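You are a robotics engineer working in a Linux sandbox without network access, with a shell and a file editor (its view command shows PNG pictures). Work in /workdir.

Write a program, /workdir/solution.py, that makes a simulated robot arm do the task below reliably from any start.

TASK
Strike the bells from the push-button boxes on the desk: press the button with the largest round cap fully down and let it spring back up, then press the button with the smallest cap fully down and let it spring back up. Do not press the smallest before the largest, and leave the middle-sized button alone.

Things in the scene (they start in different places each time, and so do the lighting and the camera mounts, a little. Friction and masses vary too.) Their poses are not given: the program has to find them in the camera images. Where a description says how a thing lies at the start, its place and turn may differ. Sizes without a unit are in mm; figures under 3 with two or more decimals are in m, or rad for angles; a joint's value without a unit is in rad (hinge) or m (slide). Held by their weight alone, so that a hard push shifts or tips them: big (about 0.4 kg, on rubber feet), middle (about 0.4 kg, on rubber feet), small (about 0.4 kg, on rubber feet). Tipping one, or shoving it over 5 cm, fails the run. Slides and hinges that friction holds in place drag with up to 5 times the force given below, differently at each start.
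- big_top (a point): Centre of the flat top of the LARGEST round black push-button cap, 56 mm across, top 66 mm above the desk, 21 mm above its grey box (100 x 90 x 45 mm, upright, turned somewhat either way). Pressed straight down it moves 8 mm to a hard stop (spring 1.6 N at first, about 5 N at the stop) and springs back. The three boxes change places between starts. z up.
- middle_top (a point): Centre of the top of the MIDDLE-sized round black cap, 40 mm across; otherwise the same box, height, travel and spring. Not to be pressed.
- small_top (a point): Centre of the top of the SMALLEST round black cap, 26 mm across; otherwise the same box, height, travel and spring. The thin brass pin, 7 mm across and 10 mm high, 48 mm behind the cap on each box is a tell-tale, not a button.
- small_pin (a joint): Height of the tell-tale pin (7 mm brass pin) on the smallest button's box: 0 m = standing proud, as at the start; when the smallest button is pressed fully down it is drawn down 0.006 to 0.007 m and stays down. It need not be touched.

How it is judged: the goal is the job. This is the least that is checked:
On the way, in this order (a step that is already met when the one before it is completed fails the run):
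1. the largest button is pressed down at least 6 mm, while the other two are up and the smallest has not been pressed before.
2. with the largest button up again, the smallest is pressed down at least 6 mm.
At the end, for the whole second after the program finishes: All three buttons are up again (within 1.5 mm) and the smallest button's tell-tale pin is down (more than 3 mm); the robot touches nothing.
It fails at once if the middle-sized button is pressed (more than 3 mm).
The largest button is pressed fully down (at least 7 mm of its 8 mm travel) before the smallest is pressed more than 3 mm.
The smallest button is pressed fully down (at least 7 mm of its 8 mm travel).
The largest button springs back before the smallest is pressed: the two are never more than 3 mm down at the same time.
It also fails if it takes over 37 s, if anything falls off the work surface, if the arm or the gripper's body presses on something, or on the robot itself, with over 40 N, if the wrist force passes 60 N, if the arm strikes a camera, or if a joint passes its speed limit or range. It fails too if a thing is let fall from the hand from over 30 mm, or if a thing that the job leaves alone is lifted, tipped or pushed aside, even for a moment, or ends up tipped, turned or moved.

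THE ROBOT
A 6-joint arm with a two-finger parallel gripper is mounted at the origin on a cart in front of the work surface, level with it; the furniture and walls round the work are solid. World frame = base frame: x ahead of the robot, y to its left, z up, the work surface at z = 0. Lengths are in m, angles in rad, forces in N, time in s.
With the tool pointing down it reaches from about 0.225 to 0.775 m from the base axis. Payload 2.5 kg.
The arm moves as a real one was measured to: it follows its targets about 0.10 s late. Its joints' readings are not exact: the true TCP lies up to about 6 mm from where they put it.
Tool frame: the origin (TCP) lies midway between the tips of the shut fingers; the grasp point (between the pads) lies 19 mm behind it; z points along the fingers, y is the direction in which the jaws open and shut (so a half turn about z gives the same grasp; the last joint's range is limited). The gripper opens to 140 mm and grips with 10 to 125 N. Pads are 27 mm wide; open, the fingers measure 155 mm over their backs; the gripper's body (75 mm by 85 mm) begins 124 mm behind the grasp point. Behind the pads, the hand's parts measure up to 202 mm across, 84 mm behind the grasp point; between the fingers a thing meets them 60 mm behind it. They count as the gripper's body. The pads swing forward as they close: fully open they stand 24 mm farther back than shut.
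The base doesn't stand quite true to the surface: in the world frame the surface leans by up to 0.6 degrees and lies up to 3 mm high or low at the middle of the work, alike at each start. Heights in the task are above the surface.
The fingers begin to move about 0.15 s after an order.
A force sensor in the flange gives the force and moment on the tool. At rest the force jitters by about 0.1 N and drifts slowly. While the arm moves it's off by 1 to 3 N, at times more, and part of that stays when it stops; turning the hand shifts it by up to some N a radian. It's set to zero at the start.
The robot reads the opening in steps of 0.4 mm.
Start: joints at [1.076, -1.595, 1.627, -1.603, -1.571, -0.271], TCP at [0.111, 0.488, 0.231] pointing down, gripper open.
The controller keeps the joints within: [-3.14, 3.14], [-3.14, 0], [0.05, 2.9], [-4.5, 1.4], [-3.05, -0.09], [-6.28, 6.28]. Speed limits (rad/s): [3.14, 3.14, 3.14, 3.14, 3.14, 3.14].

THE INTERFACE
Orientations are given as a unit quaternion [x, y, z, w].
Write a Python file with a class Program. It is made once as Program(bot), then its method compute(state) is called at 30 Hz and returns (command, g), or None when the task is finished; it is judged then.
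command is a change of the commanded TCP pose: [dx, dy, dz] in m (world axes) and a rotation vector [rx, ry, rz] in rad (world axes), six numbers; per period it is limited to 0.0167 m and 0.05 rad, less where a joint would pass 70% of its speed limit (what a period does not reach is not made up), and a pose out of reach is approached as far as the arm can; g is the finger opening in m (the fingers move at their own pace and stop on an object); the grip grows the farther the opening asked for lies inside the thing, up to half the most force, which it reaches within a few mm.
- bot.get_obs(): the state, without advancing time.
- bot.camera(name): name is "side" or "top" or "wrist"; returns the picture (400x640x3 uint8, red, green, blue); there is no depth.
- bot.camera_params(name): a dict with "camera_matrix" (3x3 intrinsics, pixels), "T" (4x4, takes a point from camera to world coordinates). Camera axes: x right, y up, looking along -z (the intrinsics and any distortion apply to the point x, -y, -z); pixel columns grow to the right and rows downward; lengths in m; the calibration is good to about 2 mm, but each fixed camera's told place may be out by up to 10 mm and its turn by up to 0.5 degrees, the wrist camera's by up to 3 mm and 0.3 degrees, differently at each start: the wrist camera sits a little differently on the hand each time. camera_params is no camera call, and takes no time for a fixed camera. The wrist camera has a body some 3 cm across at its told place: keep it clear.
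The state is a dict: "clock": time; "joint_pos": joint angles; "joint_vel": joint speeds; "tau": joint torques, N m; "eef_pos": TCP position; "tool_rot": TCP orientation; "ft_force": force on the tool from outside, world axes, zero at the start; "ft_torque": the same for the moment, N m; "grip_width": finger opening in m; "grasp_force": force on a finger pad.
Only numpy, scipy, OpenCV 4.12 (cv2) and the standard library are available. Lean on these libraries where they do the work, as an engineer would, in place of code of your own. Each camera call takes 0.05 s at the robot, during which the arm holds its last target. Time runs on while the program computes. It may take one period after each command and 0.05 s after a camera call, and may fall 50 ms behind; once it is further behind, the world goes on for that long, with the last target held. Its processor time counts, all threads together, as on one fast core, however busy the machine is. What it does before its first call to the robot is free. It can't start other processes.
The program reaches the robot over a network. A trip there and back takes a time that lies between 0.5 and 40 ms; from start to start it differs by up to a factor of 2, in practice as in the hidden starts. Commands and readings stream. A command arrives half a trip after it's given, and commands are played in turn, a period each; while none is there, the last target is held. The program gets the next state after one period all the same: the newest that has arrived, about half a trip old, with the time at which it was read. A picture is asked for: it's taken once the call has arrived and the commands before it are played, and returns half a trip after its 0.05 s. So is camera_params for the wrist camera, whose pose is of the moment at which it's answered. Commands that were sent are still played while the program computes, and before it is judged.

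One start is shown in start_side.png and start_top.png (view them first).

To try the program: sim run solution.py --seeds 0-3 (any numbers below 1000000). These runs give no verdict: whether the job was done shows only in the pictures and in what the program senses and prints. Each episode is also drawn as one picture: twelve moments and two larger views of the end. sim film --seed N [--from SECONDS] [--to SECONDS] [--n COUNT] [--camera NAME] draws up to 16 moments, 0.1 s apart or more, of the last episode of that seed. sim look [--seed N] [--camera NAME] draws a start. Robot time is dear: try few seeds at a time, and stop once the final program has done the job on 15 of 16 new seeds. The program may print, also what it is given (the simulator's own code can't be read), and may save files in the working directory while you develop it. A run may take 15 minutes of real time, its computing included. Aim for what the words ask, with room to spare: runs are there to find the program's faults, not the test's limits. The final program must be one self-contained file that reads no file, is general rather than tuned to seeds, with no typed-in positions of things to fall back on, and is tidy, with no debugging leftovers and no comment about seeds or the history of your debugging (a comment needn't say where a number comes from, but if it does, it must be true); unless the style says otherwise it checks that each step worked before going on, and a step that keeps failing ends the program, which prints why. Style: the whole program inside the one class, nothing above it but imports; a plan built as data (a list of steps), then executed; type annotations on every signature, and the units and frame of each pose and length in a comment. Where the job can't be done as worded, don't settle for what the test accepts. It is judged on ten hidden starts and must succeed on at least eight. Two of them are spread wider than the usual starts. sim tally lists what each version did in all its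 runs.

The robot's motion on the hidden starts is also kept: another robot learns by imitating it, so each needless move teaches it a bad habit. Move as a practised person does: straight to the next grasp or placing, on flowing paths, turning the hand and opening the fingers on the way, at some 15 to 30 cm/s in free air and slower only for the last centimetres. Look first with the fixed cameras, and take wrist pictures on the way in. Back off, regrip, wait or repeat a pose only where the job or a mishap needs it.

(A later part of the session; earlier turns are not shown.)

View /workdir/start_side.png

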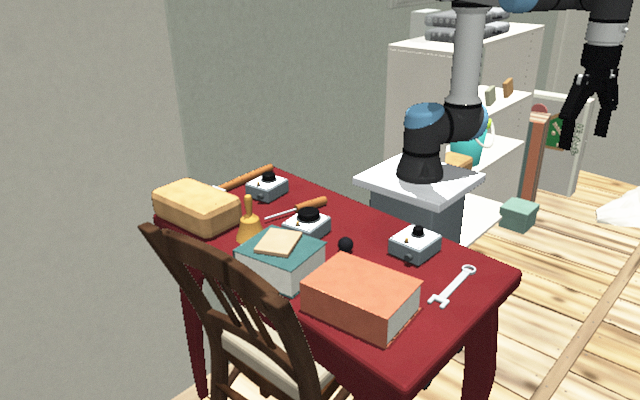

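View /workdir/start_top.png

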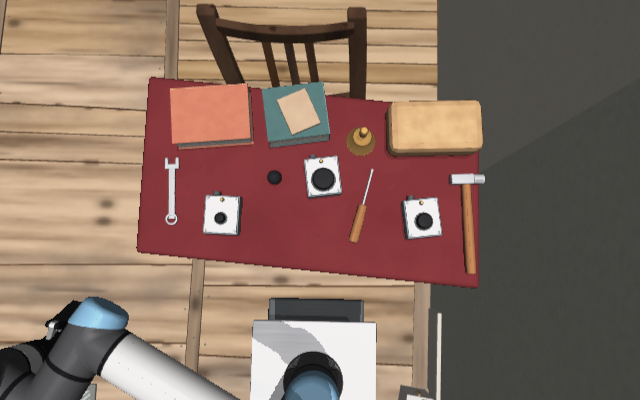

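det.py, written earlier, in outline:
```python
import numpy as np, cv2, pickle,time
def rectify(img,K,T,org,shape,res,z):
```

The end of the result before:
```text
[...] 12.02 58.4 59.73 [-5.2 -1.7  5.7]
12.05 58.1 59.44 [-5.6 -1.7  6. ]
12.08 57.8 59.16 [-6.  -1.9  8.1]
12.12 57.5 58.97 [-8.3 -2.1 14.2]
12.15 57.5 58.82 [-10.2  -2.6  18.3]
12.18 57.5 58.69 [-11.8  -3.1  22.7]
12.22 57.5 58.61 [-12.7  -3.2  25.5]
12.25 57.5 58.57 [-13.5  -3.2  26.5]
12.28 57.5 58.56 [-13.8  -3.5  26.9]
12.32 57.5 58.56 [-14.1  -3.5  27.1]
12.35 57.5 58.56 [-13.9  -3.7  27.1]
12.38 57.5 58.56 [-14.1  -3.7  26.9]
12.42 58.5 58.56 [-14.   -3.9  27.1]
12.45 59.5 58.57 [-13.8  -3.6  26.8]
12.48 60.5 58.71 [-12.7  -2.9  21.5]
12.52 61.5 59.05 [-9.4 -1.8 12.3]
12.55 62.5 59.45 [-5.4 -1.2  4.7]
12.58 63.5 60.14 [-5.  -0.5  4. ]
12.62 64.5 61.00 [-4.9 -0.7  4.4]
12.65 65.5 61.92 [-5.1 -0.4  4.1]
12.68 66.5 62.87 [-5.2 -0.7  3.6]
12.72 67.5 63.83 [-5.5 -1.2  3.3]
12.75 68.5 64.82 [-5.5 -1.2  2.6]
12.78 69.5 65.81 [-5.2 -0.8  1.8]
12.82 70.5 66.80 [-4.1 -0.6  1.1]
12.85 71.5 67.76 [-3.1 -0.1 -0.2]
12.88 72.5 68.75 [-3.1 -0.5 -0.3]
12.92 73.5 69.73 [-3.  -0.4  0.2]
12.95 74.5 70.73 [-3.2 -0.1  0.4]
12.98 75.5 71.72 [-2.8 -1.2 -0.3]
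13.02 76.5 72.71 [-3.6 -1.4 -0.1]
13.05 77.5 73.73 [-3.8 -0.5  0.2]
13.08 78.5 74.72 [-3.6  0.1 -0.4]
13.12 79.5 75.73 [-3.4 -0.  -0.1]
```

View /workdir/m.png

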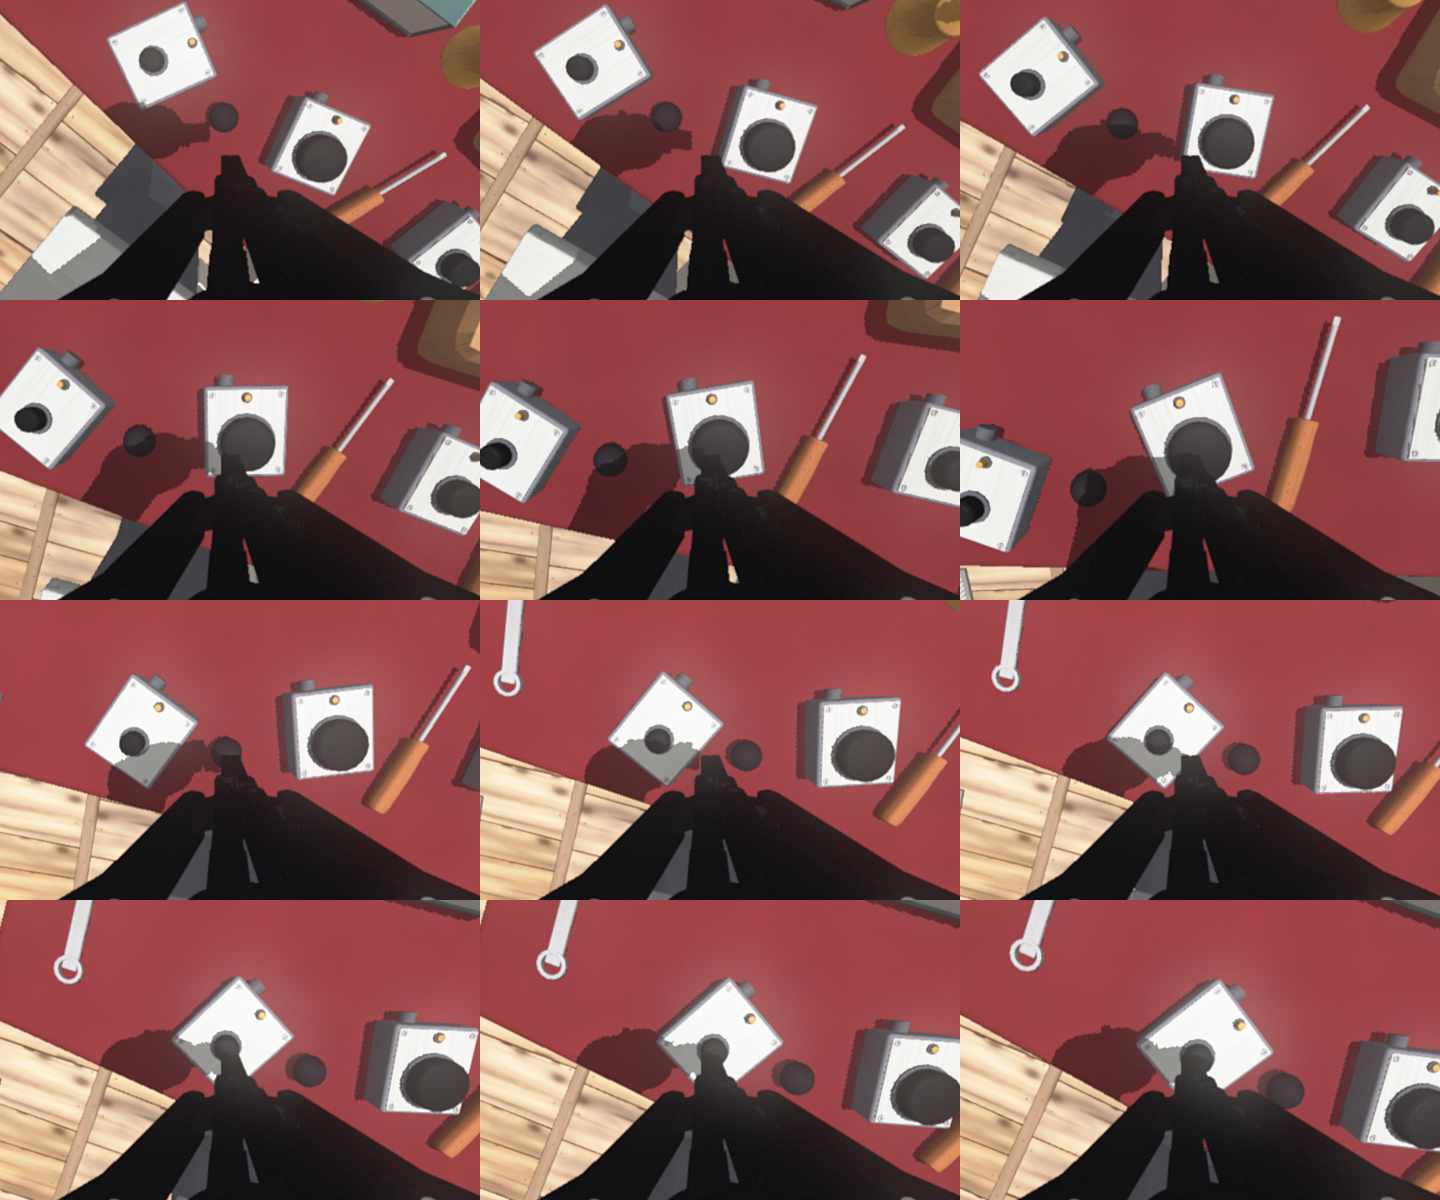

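```bash
cd /workdir; cat > an2.py <<'E'
from det import *
from scipy.spatial.transform import Rotation as R,Slerp
np.set_printoptions(precision=1,suppress=True,linewidth=150)
log,pics,caps,w0=pickle.load(open('d/p2.pkl','rb'))
def M(p,q):
    T=np.eye(4);T[:3,:3]=R.from_quat(q).as_matrix();T[:3,3]=p;return T
HE=np.linalg.inv(M(w0[1]['eef_pos'],w0[1]['tool_rot']))@w0[0]['T']
for k,a,im,b,p in pics:
    o=[]
    for z,lag in((.052,.05),(.058,.05),(.052,.025),(.052,0.0),(.052,.075)):
        u=1-lag/(b['clock']-a['clock'])
        T=M(a['eef_pos']*(1-u)+u*b['eef_pos'],Slerp([0,1],R.from_quat([a['tool_rot'],b['tool_rot']]))(u).as_quat())@HE
        org=caps[k][:2]-.08
        s=scores(rectify(im,w0[0]['camera_matrix'],T,org,(81,81),.002,z),.002,[[.031,.023,.016][k]])[0]
        s=cv2.resize(s,None,fx=5,fy=5,interpolation=cv2.INTER_CUBIC)
        _,m,_,l=cv2.minMaxLoc(s); o.append(f"{((np.array(l)-2)*.4-80)} {m:.2f}".ljust(20))
    print(k,*o)
E
python3 an2.py
```

```text
0 [  4.8 -10.8] 0.71   [ 4.4 -7.2] 0.70     [  6.4 -15.6] 0.71   [  7.6 -21.2] 0.71   [ 2.8 -5.2] 0.71    
0 [ 4.4 -9.6] 0.76     [ 4.8 -7.2] 0.74     [  5.6 -13.2] 0.76   [  6.8 -16.8] 0.76   [ 3.2 -6.4] 0.77    
0 [ 4.4 -9.2] 0.75     [ 5.2 -7.2] 0.70     [  5.2 -11.2] 0.75   [  6.4 -13.6] 0.74   [ 3.2 -7.2] 0.76    
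0 [ 3.6 -8.8] 0.64     [ 4.8 -7.2] 0.60     [ 4.4 -9.6] 0.63     [  4.8 -10.4] 0.63   [ 3.2 -7.6] 0.65    
0 [ 4.4 -8.8] 0.67     [ 5.2 -7.2] 0.63     [ 4.8 -8.8] 0.66     [ 4.8 -8.8] 0.66     [ 3.6 -8.4] 0.68    
0 [ 5.2 -8.4] 0.62     [ 6.8 -7.6] 0.56     [ 5.2 -8.4] 0.62     [ 5.2 -8.4] 0.62     [ 5.2 -8.4] 0.62    
2 [ 1.6 -3.6] 0.73     [ 3.2 -5.2] 0.71     [-0.8  2.8] 0.73     [-3.2 10. ] 0.73     [  4.  -10.8] 0.72  
2 [ 3.2 -6. ] 0.74     [ 4.8 -6.4] 0.71     [ 1.6 -0.8] 0.74     [0.4 4.8] 0.74       [  4.8 -11.2] 0.74  
2 [ 3.2 -5.2] 0.75     [ 4.4 -5.2] 0.72     [ 2.8 -2.8] 0.74     [ 2.  -0.8] 0.74     [ 3.6 -8. ] 0.75    
2 [ 3.2 -6.8] 0.59     [ 4.  -6.4] 0.57     [ 3.2 -4.8] 0.59     [ 3.2 -2.8] 0.58     [ 3.2 -8.8] 0.60    
2 [ 2.8 -6.4] 0.58     [ 3.2 -5.2] 0.57     [ 2.8 -5.2] 0.58     [ 2.8 -4.8] 0.58     [ 2.8 -6.8] 0.59    
2 [ 2.8 -6.4] 0.57     [ 3.6 -4.8] 0.57     [ 2.8 -6.4] 0.57     [ 2.8 -6.4] 0.57     [ 2.8 -6.4] 0.57
```

```bash
cd /workdir; cat > solution.py <<'E'
from typing import Any, Callable, Iterator, Optional

import cv2
import numpy as np
from scipy.interpolate import BPoly
from scipy.spatial.transform import Rotation, Slerp


class Program:
    """Press the largest push button, then the smallest, with the shut fingertips.

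    The top camera tells the caps apart, a wrist picture on the way in refines the
    aim, and the force sensor confirms each stroke and each return.

    Units are m, rad, s and N. Points and heights are in the world (base) frame
    unless a comment names another.
    """

    class StepFailed(Exception):
        """A step's check did not pass; the message says why."""

    # One per period: ([dx, dy, dz] m + rotation vector rad, world axes; opening m).
    Commands = Iterator[tuple[np.ndarray, float]]

    PERIOD = 1 / 30                 # s
    PICTURE_TIME = 0.05             # s from a picture to the reading that follows it
    UP = np.array([0.0, 0.0, 1.0])  # world z axis
    ATTEMPTS = 3                    # per task of the plan

    # The buttons.
    CAP_RADIUS = {"largest": 0.028, "middle": 0.020, "smallest": 0.013}  # m
    CAP_HEIGHT = 0.066              # m, cap top above the desk
    STROKE = 0.008                  # m
    SPRING = (1.6, 5.0)             # N at the start and the end of the stroke

    # Vision.
    COLLAR = 0.003                  # m by which a cap's dark outline exceeds its radius
    OUTLINE_HEIGHT = 0.055          # m above the desk, midway up the cap
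    CELL = 0.002                    # m per pixel of a plan view
    SURVEY_AREA = np.array([[0.20, -0.55], [0.78, 0.55]])  # m, world xy: the reach ahead
    AIM_RANGE = 0.035               # m, largest correction a wrist picture may make
    MIN_SCORE = 0.45                # outline score; a clear cap scores about 0.7
    LOOK_AT = (0.060, 0.008)        # m sideways from the cap: wrist picture, and a spare

    # Free motion.
    SPEED = 0.28                    # m/s
    ACCELERATION = 0.7              # m/s^2 along the path
    CORNERING = 1.0                 # m/s^2 across the path
    TURN_RATE = 1.3                 # rad/s
    ARCH = 0.065                    # m, height of a path's arch over its end point
    BASE_CLEARANCE = 0.30           # m, paths bow out towards this distance from the base axis
    HOVER = 0.010                   # m above the cap, where the press takes over
    PARK_HEIGHT = 0.05              # m above the cap at the end
    RETRY_HEIGHT = 0.12             # m above the cap, for a new look after a mishap

    # Pressing.
    PRESS_SPEED = 0.025             # m/s until the cap is felt
    CREEP_SPEED = 0.004             # m/s on meeting the stop
    EASE_TIME = 0.22                # s, time constant of slowing down for the stop
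    LIFT_ACCELERATION = 0.3         # m/s^2 while letting the cap up
    STOP_FORCE = 10.0               # N, twice the spring's most
    HEIGHT_TOLERANCE = 0.011        # m between a cap's expected and felt height

    def __init__(self, bot: Any) -> None:
        self.bot = bot
        self.state = bot.get_obs()
        self.target = np.array(self.state["eef_pos"])  # commanded TCP position, m, world
        tool = Rotation.from_quat(self.state["tool_rot"])
        self.yaw = self.bearing(tool.apply([1, 0, 0]))  # commanded tool x about world z, rad
        self.speed = 0.0                                # commanded TCP speed, m/s
        wrist = bot.camera_params("wrist")
        self.wrist_matrix = wrist["camera_matrix"]
        # Wrist camera frame -> tool frame, 4x4, m.
        self.wrist_mount = np.linalg.inv(self.transform(self.target, tool)) @ wrist["T"]
        self.caps: dict[str, np.ndarray] = {}           # cap top centres, m, world
        self.stop_height = 0.0                          # TCP z at the latest hard stop, m, world

        # Each task is a subject and the steps done to it; a mishap restarts its task.
        plan = [
            ("top", [self.survey]),
            ("largest", [self.approach, self.press, self.release]),
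            ("smallest", [self.approach, self.press, self.release, self.withdraw]),
        ]
        self.commands = self.execute(plan)

    def compute(self, state: dict[str, Any]) -> Optional[tuple[np.ndarray, float]]:
        self.state = state
        return next(self.commands, None)

    def execute(self, plan: list[tuple[str, list[Callable[[str], Commands]]]]) -> Commands:
        """Run the plan; back off and retry after a failed step, and give up if it persists."""
        for subject, steps in plan:
            for _ in range(self.ATTEMPTS):
                try:
                    for step in steps:
                        yield from step(subject)
                    break
                except self.StepFailed as failure:
                    print(f"{step.__name__} ({subject}) failed: {failure}")
                    yield from self.rise_to(self.CAP_HEIGHT + self.RETRY_HEIGHT)
            else:
                print(f"Giving up after {self.ATTEMPTS} attempts.")
                return
        print("Done: both buttons reached their stops and sprang back.")

    # ---------------------------------------------------------------- steps

    def survey(self, camera: str) -> Commands:
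        """Find the three caps in a fixed camera's picture."""
        params = self.bot.camera_params(camera)
        view = self.plan_view(self.bot.camera(camera), params["camera_matrix"], params["T"],
                              self.SURVEY_AREA)
        self.caps = {}
        for name, radius in self.CAP_RADIUS.items():
            scores = self.outline_scores(view, radius)
            for taken, centre in self.caps.items():
                column, row = (centre[:2] - self.SURVEY_AREA[0]) / self.CELL
                reach = (self.CAP_RADIUS[taken] + radius) / self.CELL
                cv2.circle(scores, (round(column), round(row)), round(reach), 0.0, -1)
            place, score = self.peak(scores)
            if score < self.MIN_SCORE:
                raise self.StepFailed(f"the {name} cap was not found (score {score:.2f})")
            self.caps[name] = np.append(self.SURVEY_AREA[0] + place, self.CAP_HEIGHT)
        return iter(())

    def approach(self, name: str) -> Commands:
        """Sweep to just above a cap, correcting the aim from a wrist picture on the way."""
        path = self.arch_to(self.caps[name] + self.HOVER * self.UP)
        # With the wrist camera facing away from the base, the fingers don't hide the way ahead.
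        yaw = self.bearing(self.caps["largest"] + self.caps["smallest"])
        looks = list(self.LOOK_AT)
        correction = np.zeros(3)  # m, world
        seen_with = None          # m of path that were left when the cap was seen
        for point, heading, left in self.pace(path, yaw, self.PRESS_SPEED):
            sideways = np.linalg.norm((self.state["eef_pos"] - path[-1])[:2])  # m
            if seen_with is None and looks and sideways < looks[0]:
                looks.pop(0)
                centre = self.wrist_fix(name)
                if centre is not None:
                    correction, seen_with = centre - self.caps[name], max(left, 1e-6)
                    # The top camera's error is nearly the same at every cap.
                    self.caps = {key: cap + correction for key, cap in self.caps.items()}
            blend = 0.0 if seen_with is None else self.ease(1 - left / seen_with)
            yield self.command(point + blend * correction, heading)
        if seen_with is None:
            raise self.StepFailed("the wrist camera did not see the cap")

    def press(self, name: str) -> Commands:
        """Push straight down, slowing through the stroke so as to meet the stop gently."""
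        lowest = self.caps[name][2] - self.STROKE - self.HEIGHT_TOLERANCE  # m, world z
        trace = []
        while True:
            height, force = self.feel()
            trace.append((height, force))
            if len(trace) == 1:
                top, bias = -np.inf, force
            if force - bias > self.STOP_FORCE:
                break
            if self.target[2] < lowest:
                raise self.StepFailed("no stop was felt")
            top, bias = self.fit_spring(np.array(trace))
            to_go = self.target[2] - max(top - self.STROKE, lowest)  # m
            speed = np.clip(to_go / self.EASE_TIME, self.CREEP_SPEED, self.PRESS_SPEED)
            yield self.command(self.target - speed * self.PERIOD * self.UP, self.yaw)
        self.stop_height = height
        if abs(height + self.STROKE - self.caps[name][2]) > self.HEIGHT_TOLERANCE:
            raise self.StepFailed(f"blocked at z = {height:.3f} m, which is not the stop's height")
        if top - height < 0.75 * self.STROKE:
            raise self.StepFailed("the spring's stroke was not felt before the stop")

    def release(self, name: str) -> Commands:
        """Lift off the cap, checking that its spring pushes it up after the fingers."""
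        trace = []
        self.speed = self.PRESS_SPEED
        while self.state["eef_pos"][2] < self.stop_height + 2 * self.STROKE:
            if self.target[2] > self.caps[name][2] + self.PARK_HEIGHT:
                raise self.StepFailed("the hand did not come up")
            speed = self.speed + self.LIFT_ACCELERATION * self.PERIOD
            yield self.command(self.target + speed * self.PERIOD * self.UP, self.yaw)
            trace.append(self.feel())
        heights, forces = np.array(trace).T
        strokes = (heights - self.stop_height) / self.STROKE
        riding = np.interp(np.linspace(0.2, 0.8, 5), strokes, forces).mean()
        clear = np.interp(np.linspace(1.2, 2.0, 5), strokes, forces).mean()
        if riding - clear < self.SPRING[0] / 2:
            raise self.StepFailed("the cap did not spring back")

    def withdraw(self, name: str) -> Commands:
        """Come to rest clear of the cap."""
        yield from self.rise_to(self.caps[name][2] + self.PARK_HEIGHT)
        if self.state["eef_pos"][2] < self.caps[name][2] + self.PARK_HEIGHT / 2:
            raise self.StepFailed("the hand is not clear of the cap")

    # ---------------------------------------------------------------- touch

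    def feel(self) -> tuple[float, float]:
        """The TCP's height (m, world) and the upward force on the tool (N)."""
        return self.state["eef_pos"][2], self.state["ft_force"][2]

    def fit_spring(self, trace: np.ndarray) -> tuple[float, float]:
        """Fit the spring's known force curve to a descent's (height m, force N) rows.

        Returns the cap's top (m, world z; -inf while untouched) and the sensor's bias (N).
        """
        heights, forces = trace.T
        tops = np.append(-np.inf, np.arange(heights[-1], heights[:4].min(), 0.0002))
        depths = tops[:, None] - heights
        rest = forces - np.interp(depths, (0.0, self.STROKE), self.SPRING, left=0.0)
        best = np.argmin(rest.var(axis=1))
        return tops[best], rest[best].mean()

    # ---------------------------------------------------------------- motion

    def command(self, point: np.ndarray, yaw: float) -> tuple[np.ndarray, float]:
        """The order that takes the target to a point (m, world) and yaw (rad), fingers shut."""
        move, turn = point - self.target, yaw - self.yaw
        self.target, self.yaw, self.speed = point, yaw, np.linalg.norm(move) / self.PERIOD
        return np.append(move, turn * self.UP), 0.0

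    def arch_to(self, goal: np.ndarray) -> np.ndarray:
        """Points (m, world) of a curve that clears the buttons and ends straight down on goal."""
        level = goal[2] + self.ARCH
        first = np.append(self.target[:2], max(self.target[2], level))
        last = np.append(goal[:2], level)
        middle = (first + last) / 2
        # A Bezier curve goes only part of the way to a control point, hence the factor.
        radius = np.linalg.norm(middle[:2])
        middle[:2] *= 1 + 3 * max(self.BASE_CLEARANCE - radius, 0.0) / radius
        controls = np.array([self.target, first, first, middle, last, last, goal])
        return BPoly(controls[:, None], [0, 1])(np.linspace(0, 1, 300))

    def rise_to(self, height: float) -> Commands:
        """Go straight up to a height (m, world), if below it, and stop there."""
        if self.target[2] < height - 0.001:
            path = np.linspace(self.target, np.append(self.target[:2], height), 100)
            for point, heading, _ in self.pace(path, self.yaw, 0.0):
                yield self.command(point, heading)

    def pace(self, path: np.ndarray, yaw: float,
             end_speed: float) -> list[tuple[np.ndarray, float, float]]:
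        """Time a path (m, world) from the present speed to end_speed (m/s), turning to yaw (rad).

        Returns, for each period, the point, the yaw and the length of path left (m).
        """
        lengths = np.linalg.norm(np.diff(path, axis=0), axis=1) + 1e-9
        along = np.append(0.0, np.cumsum(lengths))
        yaws = self.yaw + (yaw - self.yaw) * self.ease(along / (0.9 * along[-1]))
        tangents = np.gradient(path, along, axis=0)
        curvature = np.linalg.norm(np.gradient(tangents, along, axis=0), axis=1)
        limit = np.minimum(np.sqrt(self.CORNERING / (curvature + 1e-9)),
                           self.TURN_RATE / (np.abs(np.gradient(yaws, along)) + 1e-9))
        limit = np.clip(limit, self.PRESS_SPEED, self.SPEED)
        limit[0], limit[-1] = self.speed, end_speed
        # The squared speed may change by at most 2 a per metre, forwards and backwards.
        gain = 2 * self.ACCELERATION * along
        rising = np.minimum.accumulate(limit ** 2 - gain) + gain
        falling = np.minimum.accumulate((limit ** 2 + gain)[::-1])[::-1] - gain
        speeds = np.sqrt(np.maximum(np.minimum(rising, falling), 1e-12))
        times = np.append(0.0, np.cumsum(2 * lengths / (speeds[1:] + speeds[:-1])))
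        ticks = np.linspace(0, times[-1], int(np.ceil(times[-1] / self.PERIOD)) + 1)[1:]
        rows = np.column_stack([np.interp(ticks, times, column)
                                for column in (*path.T, yaws, along[-1] - along)])
        return [(row[:3], row[3], row[4]) for row in rows]

    # ---------------------------------------------------------------- vision

    def wrist_fix(self, name: str) -> Optional[np.ndarray]:
        """A cap's top centre (m, world) from a wrist picture taken on the move; None if unseen."""
        before = self.bot.get_obs()
        picture = self.bot.camera("wrist")
        after = self.bot.get_obs()
        share = 1 - self.PICTURE_TIME / max(after["clock"] - before["clock"], self.PICTURE_TIME)
        position = (1 - share) * before["eef_pos"] + share * after["eef_pos"]
        turn = Slerp([0, 1], Rotation.from_quat([before["tool_rot"], after["tool_rot"]]))(share)
        pose = self.transform(position, turn) @ self.wrist_mount  # camera -> world, m

        cap, radius = self.caps[name], self.CAP_RADIUS[name]
        border = round(2 * radius / self.CELL)       # pixels that keep the outline in view
        half = self.AIM_RANGE + border * self.CELL   # m
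        view = self.plan_view(picture, self.wrist_matrix, pose,
                              np.array([cap[:2] - half, cap[:2] + half]))
        place, score = self.peak(self.outline_scores(view, radius)[border:-border, border:-border])
        if score < self.MIN_SCORE:
            return None
        return np.append(cap[:2] - self.AIM_RANGE + place, cap[2])

    def plan_view(self, picture: np.ndarray, matrix: np.ndarray, pose: np.ndarray,
                  area: np.ndarray) -> tuple[np.ndarray, np.ndarray, np.ndarray]:
        """Project a picture onto the caps' plane; columns run along world x, rows along y.

        pose takes camera to world (4x4, m); area holds the low and high xy corners (m, world).
        Returns the x and y parts of the edges, freed of contrast, and a mask of grey pixels.
        """
        to_world = np.array([[self.CELL, 0, area[0, 0]], [0, self.CELL, area[0, 1]],
                             [0, 0, self.OUTLINE_HEIGHT], [0, 0, 1]])
        homography = matrix @ np.diag([1, -1, -1]) @ np.linalg.inv(pose)[:3] @ to_world
        size = [round(extent / self.CELL) + 1 for extent in area[1] - area[0]]
        view = cv2.warpPerspective(picture, homography, size, borderMode=cv2.BORDER_REPLICATE,
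                                   flags=cv2.INTER_LINEAR | cv2.WARP_INVERSE_MAP)
        channels = np.array(cv2.split(view), np.float32)
        weakest, strongest = channels.min(axis=0), channels.max(axis=0)
        shade = cv2.GaussianBlur(np.log(weakest + 10), (0, 0), 0.8)
        edge_x = cv2.Sobel(shade, -1, 1, 0, scale=1 / 8)
        edge_y = cv2.Sobel(shade, -1, 0, 1, scale=1 / 8)
        contrast = cv2.dilate(cv2.magnitude(edge_x, edge_y), np.ones((5, 5))) + 0.03
        return edge_x / contrast, edge_y / contrast, (weakest > 0.7 * strongest).astype(np.float32)

    def outline_scores(self, view: tuple[np.ndarray, np.ndarray, np.ndarray],
                       radius: float) -> np.ndarray:
        """Score each pixel of a plan view as the centre of a dark cap (radius m) on a grey lid."""
        edge_x, edge_y, grey = view
        outline = (radius + self.COLLAR) / self.CELL  # pixels, as are the lengths below
        reach = int(outline) + 6
        y, x = np.mgrid[-reach:reach + 1, -reach:reach + 1]
        distance = np.hypot(x, y) + 1e-9
        rim = np.exp(-0.5 * ((distance - outline) / 0.6) ** 2)
        rim /= rim.sum() * distance
        lid = (distance > outline + 1.5) & (distance < outline + 4.5)
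        roundness = cv2.filter2D(edge_x, -1, rim * x) + cv2.filter2D(edge_y, -1, rim * y)
        return roundness * cv2.filter2D(grey, -1, lid / lid.sum())

    def peak(self, scores: np.ndarray) -> tuple[np.ndarray, float]:
        """The best place in a score map (m along world x and y from its corner) and its score."""
        _, score, _, pixel = cv2.minMaxLoc(scores)
        weights = np.maximum(cv2.getRectSubPix(scores, (5, 5), pixel) - 0.6 * score, 1e-9)
        moments = cv2.moments(weights)
        offset = np.array([moments["m10"], moments["m01"]]) / moments["m00"] - 2
        return (pixel + offset) * self.CELL, score

    # ---------------------------------------------------------------- geometry

    @staticmethod
    def transform(position: np.ndarray, turn: Rotation) -> np.ndarray:
        """The 4x4 tool -> world matrix of a TCP position (m, world) and orientation."""
        matrix = np.eye(4)
        matrix[:3, :3], matrix[:3, 3] = turn.as_matrix(), position
        return matrix

    @staticmethod
    def bearing(vector: np.ndarray) -> float:
        """A world vector's angle about z from the x axis (rad)."""
        return float(np.arctan2(vector[1], vector[0]))

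    @staticmethod
    def ease(share: float | np.ndarray) -> float | np.ndarray:
        """A smooth step from 0 to 1 as share goes from 0 to 1."""
        share = np.clip(share, 0.0, 1.0)
        return share * share * (3 - 2 * share)
E
cat > tail.txt <<'E'


import pickle, time
Base = Program
class Program(Base):
    def __init__(s, bot):
        s.log=[]; s.ph=''; super().__init__(bot)
    def peak(s, sc):
        p,v=super().peak(sc); print('peak',(p*1e3-(35 if sc.shape[0]<100 else 0)).round(1),round(v,2),end='; '); return p,v
    def fit_spring(s,t):
        s.fit=super().fit_spring(t); return s.fit
    def press(s,n):
        s.ph='press'+n
        yield from super().press(n)
        print(f"\n{n} top {s.fit[0]*1e3:.1f} stop {s.stop_height*1e3:.1f} stroke {(s.fit[0]-s.stop_height)*1e3:.1f} bias {s.fit[1]:.1f}",end=' ')
    def release(s,n):
        s.ph='rel'+n; i=len(s.log)
        yield from super().release(n)
        h,f=np.array([(l[0]['eef_pos'][2],l[0]['ft_force'][2]) for l in s.log[i:]]).T; h=(h-s.stop_height)/.008
        print('return',round(np.interp(np.linspace(.2,.8,5),h,f).mean()-np.interp(np.linspace(1.2,2,5),h,f).mean(),1)); s.ph=''
    def compute(s,st):
        s.log.append((st,s.target.copy(),s.ph)); o=super().compute(st)
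        if o is None: pickle.dump((s.log,s.bot.camera('wrist'),s.bot.camera('side')),open(f"d/r_{s.caps['largest'][0]*1e3:.0f}_{s.caps['largest'][1]*1e3:.0f}.pkl",'wb'))
        return o
E
cat solution.py tail.txt > dev.py; sim run dev.py --seeds 0-3
```

```text
seed 0: ran (11.35 s)
  peaks (forces smoothed over 0.04 s; joint_speed as a share of its limit): {'wrist_N': 14.75, 'joint_speed': 0.3}
  printed:
    peak [250.9 323. ] 0.74; peak [318.  556.4] 0.75; peak [237.4 795.7] 0.74; peak [-5.   3.3] 0.66; 
    largest top 67.2 stop 58.9 stroke 8.3 bias 0.0 return 2.8
    peak [-6.6 -2.2] 0.71; 
    smallest top 67.1 stop 59.0 stroke 8.0 bias 0.5 return 3.4
    Done: both buttons reached their stops and sprang back.
seed 1: ran (9.67 s)
  peaks (forces smoothed over 0.04 s; joint_speed as a share of its limit): {'wrist_N': 14.37, 'joint_speed': 0.26}
  printed:
    peak [232.3 531.3] 0.74; peak [245.7 292.2] 0.75; peak [189.3 749.7] 0.69; peak [ 5.  -6.8] 0.74; 
    largest top 67.0 stop 59.0 stroke 8.1 bias 0.1 return 2.8
    peak [-2.3 -1.7] 0.72; 
    smallest top 67.7 stop 59.2 stroke 8.5 bias 0.8 return 3.5
    Done: both buttons reached their stops and sprang back.
seed 2: ran (9.6 s)
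  peaks (forces smoothed over 0.04 s; joint_speed as a share of its limit): {'wrist_N': 14.22, 'joint_speed': 0.2}
  printed:
    peak [258.1 774.6] 0.78; peak [289.3 567.2] 0.77; peak [272.6 406. ] 0.77; peak [-12.   -1.7] 0.69; 
    largest top 67.3 stop 59.0 stroke 8.3 bias 0.2 return 3.6
    peak [2.4 2.5] 0.73; 
    smallest top 67.5 stop 58.8 stroke 8.7 bias 1.1 return 3.5
    Done: both buttons reached their stops and sprang back.
seed 3: ran (9.42 s)
  peaks (forces smoothed over 0.04 s; joint_speed as a share of its limit): {'wrist_N': 15.36, 'joint_speed': 0.25}
  printed:
    peak [232.5 555.4] 0.76; peak [266.6 265.1] 0.76; peak [303.4 694.1] 0.75; peak [-1.4 11.9] 0.68; 
    largest top 67.2 stop 59.0 stroke 8.3 bias -0.3 return 2.6
    peak [-2.  -0.9] 0.69; 
    smallest top 67.0 stop 58.7 stroke 8.2 bias 1.1 return 2.9
    Done: both buttons reached their stops and sprang back.
seed 0 drawn, picture: /workdir/pics/film_6_0.png
seed 1 drawn, picture: /workdir/pics/film_6_1.png
seed 2 drawn, picture: /workdir/pics/film_6_2.png
seed 3 drawn, picture: /workdir/pics/film_6_3.png
4 run
```

View /workdir/pics/film_6_0.png

```bash
cd /workdir; sim tally; cat > an3.py <<'E'
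import pickle,glob,numpy as np,cv2
rows=[]
for f in sorted(glob.glob('d/r_*.pkl')):
    log,w,sd=pickle.load(open(f,'rb'))
    t=np.array([l[0]['clock'] for l in log]);p=np.array([l[0]['eef_pos'] for l in log]);F=np.array([l[0]['ft_force'][2] for l in log])
    v=np.r_[0,np.linalg.norm(np.diff(p,axis=0),axis=1)/np.diff(t)]
    print(f,'t0',t[:3],'minr',np.hypot(p[:,0],p[:,1]).min().round(3),'end',p[-1].round(3),t[-1])
    im=np.full((330,1000,3),255,np.uint8)
    for k in range(11): cv2.line(im,(k*95,0),(k*95,330),(220,220,220))
    for y,c in((v*1000,(255,0,0)),(p[:,2]*1000,(0,150,0)),(F*10,(0,0,255))):
        cv2.polylines(im,[np.c_[t*95,310-y].astype(np.int32)],False,c,1,cv2.LINE_AA)
    rows.append(np.hstack([im,cv2.resize(w[110:275,250:450,::-1],(400,330))]))
cv2.imwrite('m.png',np.vstack(rows))
E
python3 an3.py
```

View /workdir/m.png

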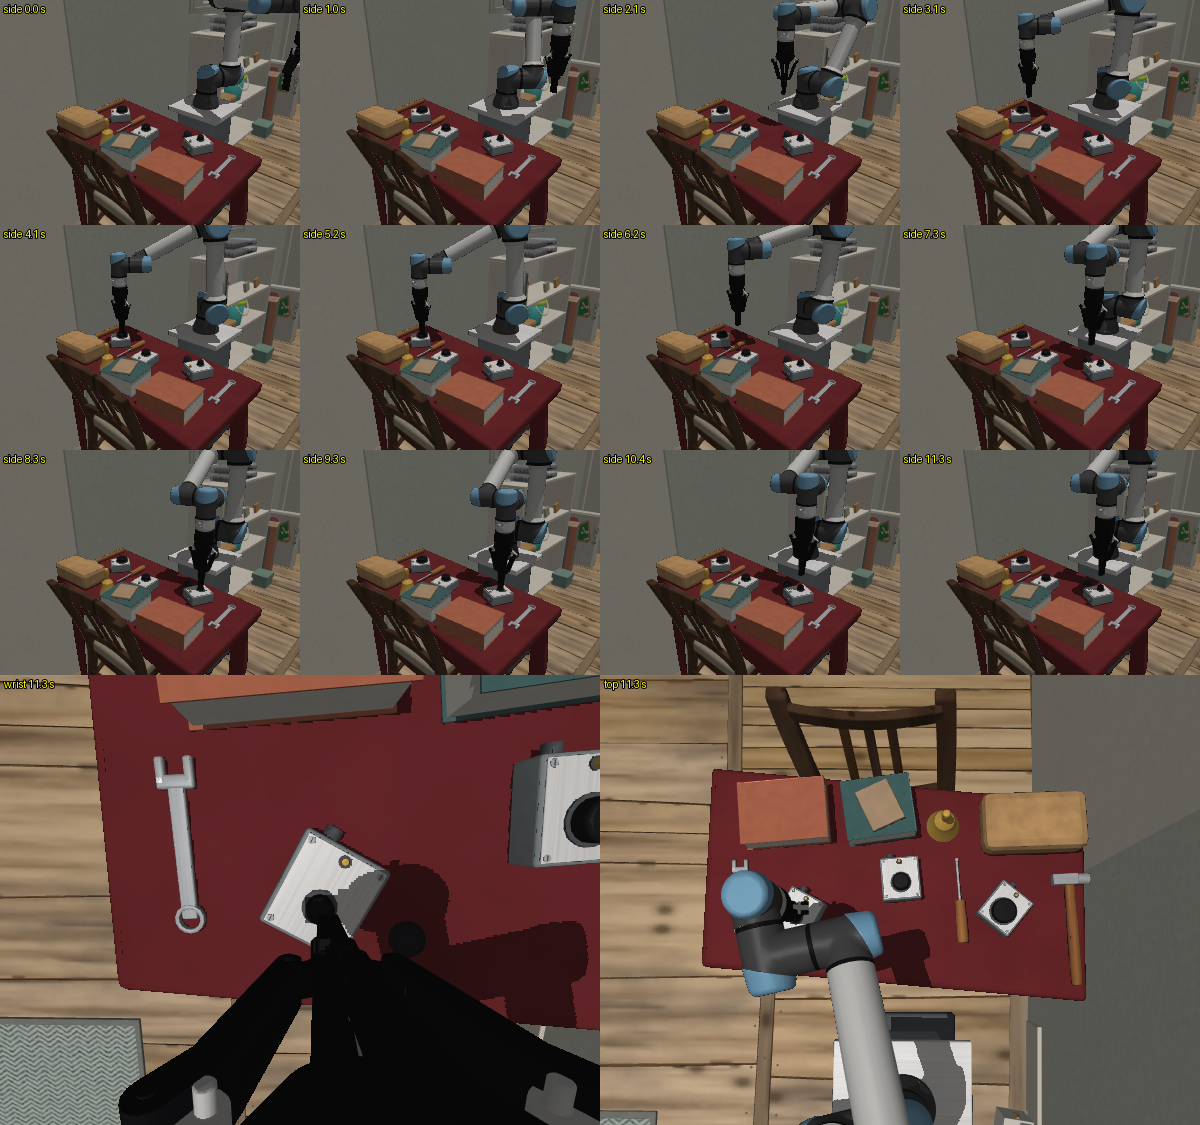

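```text
version 1, probe.py: 1 runs, on seeds 1; peak wrist force 0 N, highest fall 0 mm, largest shift of a thing to be left alone 0 mm
version 2, probe2.py: 1 runs, on seeds 1; peak wrist force 32 N, highest fall 0 mm, largest shift of a thing to be left alone 0 mm
version 3, dev.py: 4 runs, on seeds 0-3; peak wrist force 15 N, highest fall 0 mm, largest shift of a thing to be left alone 0 mm
The program as it stands hasn't run.
d/r_429_16.pkl t0 [0.0167 0.1333 0.1667] minr 0.363 end [0.5   0.155 0.11 ] 7.9333
d/r_435_-27.pkl t0 [0.0167 0.1417 0.175 ] minr 0.355 end [0.392 0.191 0.11 ] 8.175
d/r_439_-226.pkl t0 [0.0167 0.1333 0.1667] minr 0.31 end [0.426 0.247 0.11 ] 9.8667
d/r_448_225.pkl t0 [0.0167 0.1417 0.175 ] minr 0.455 end [ 0.463 -0.143  0.11 ] 8.1083
```

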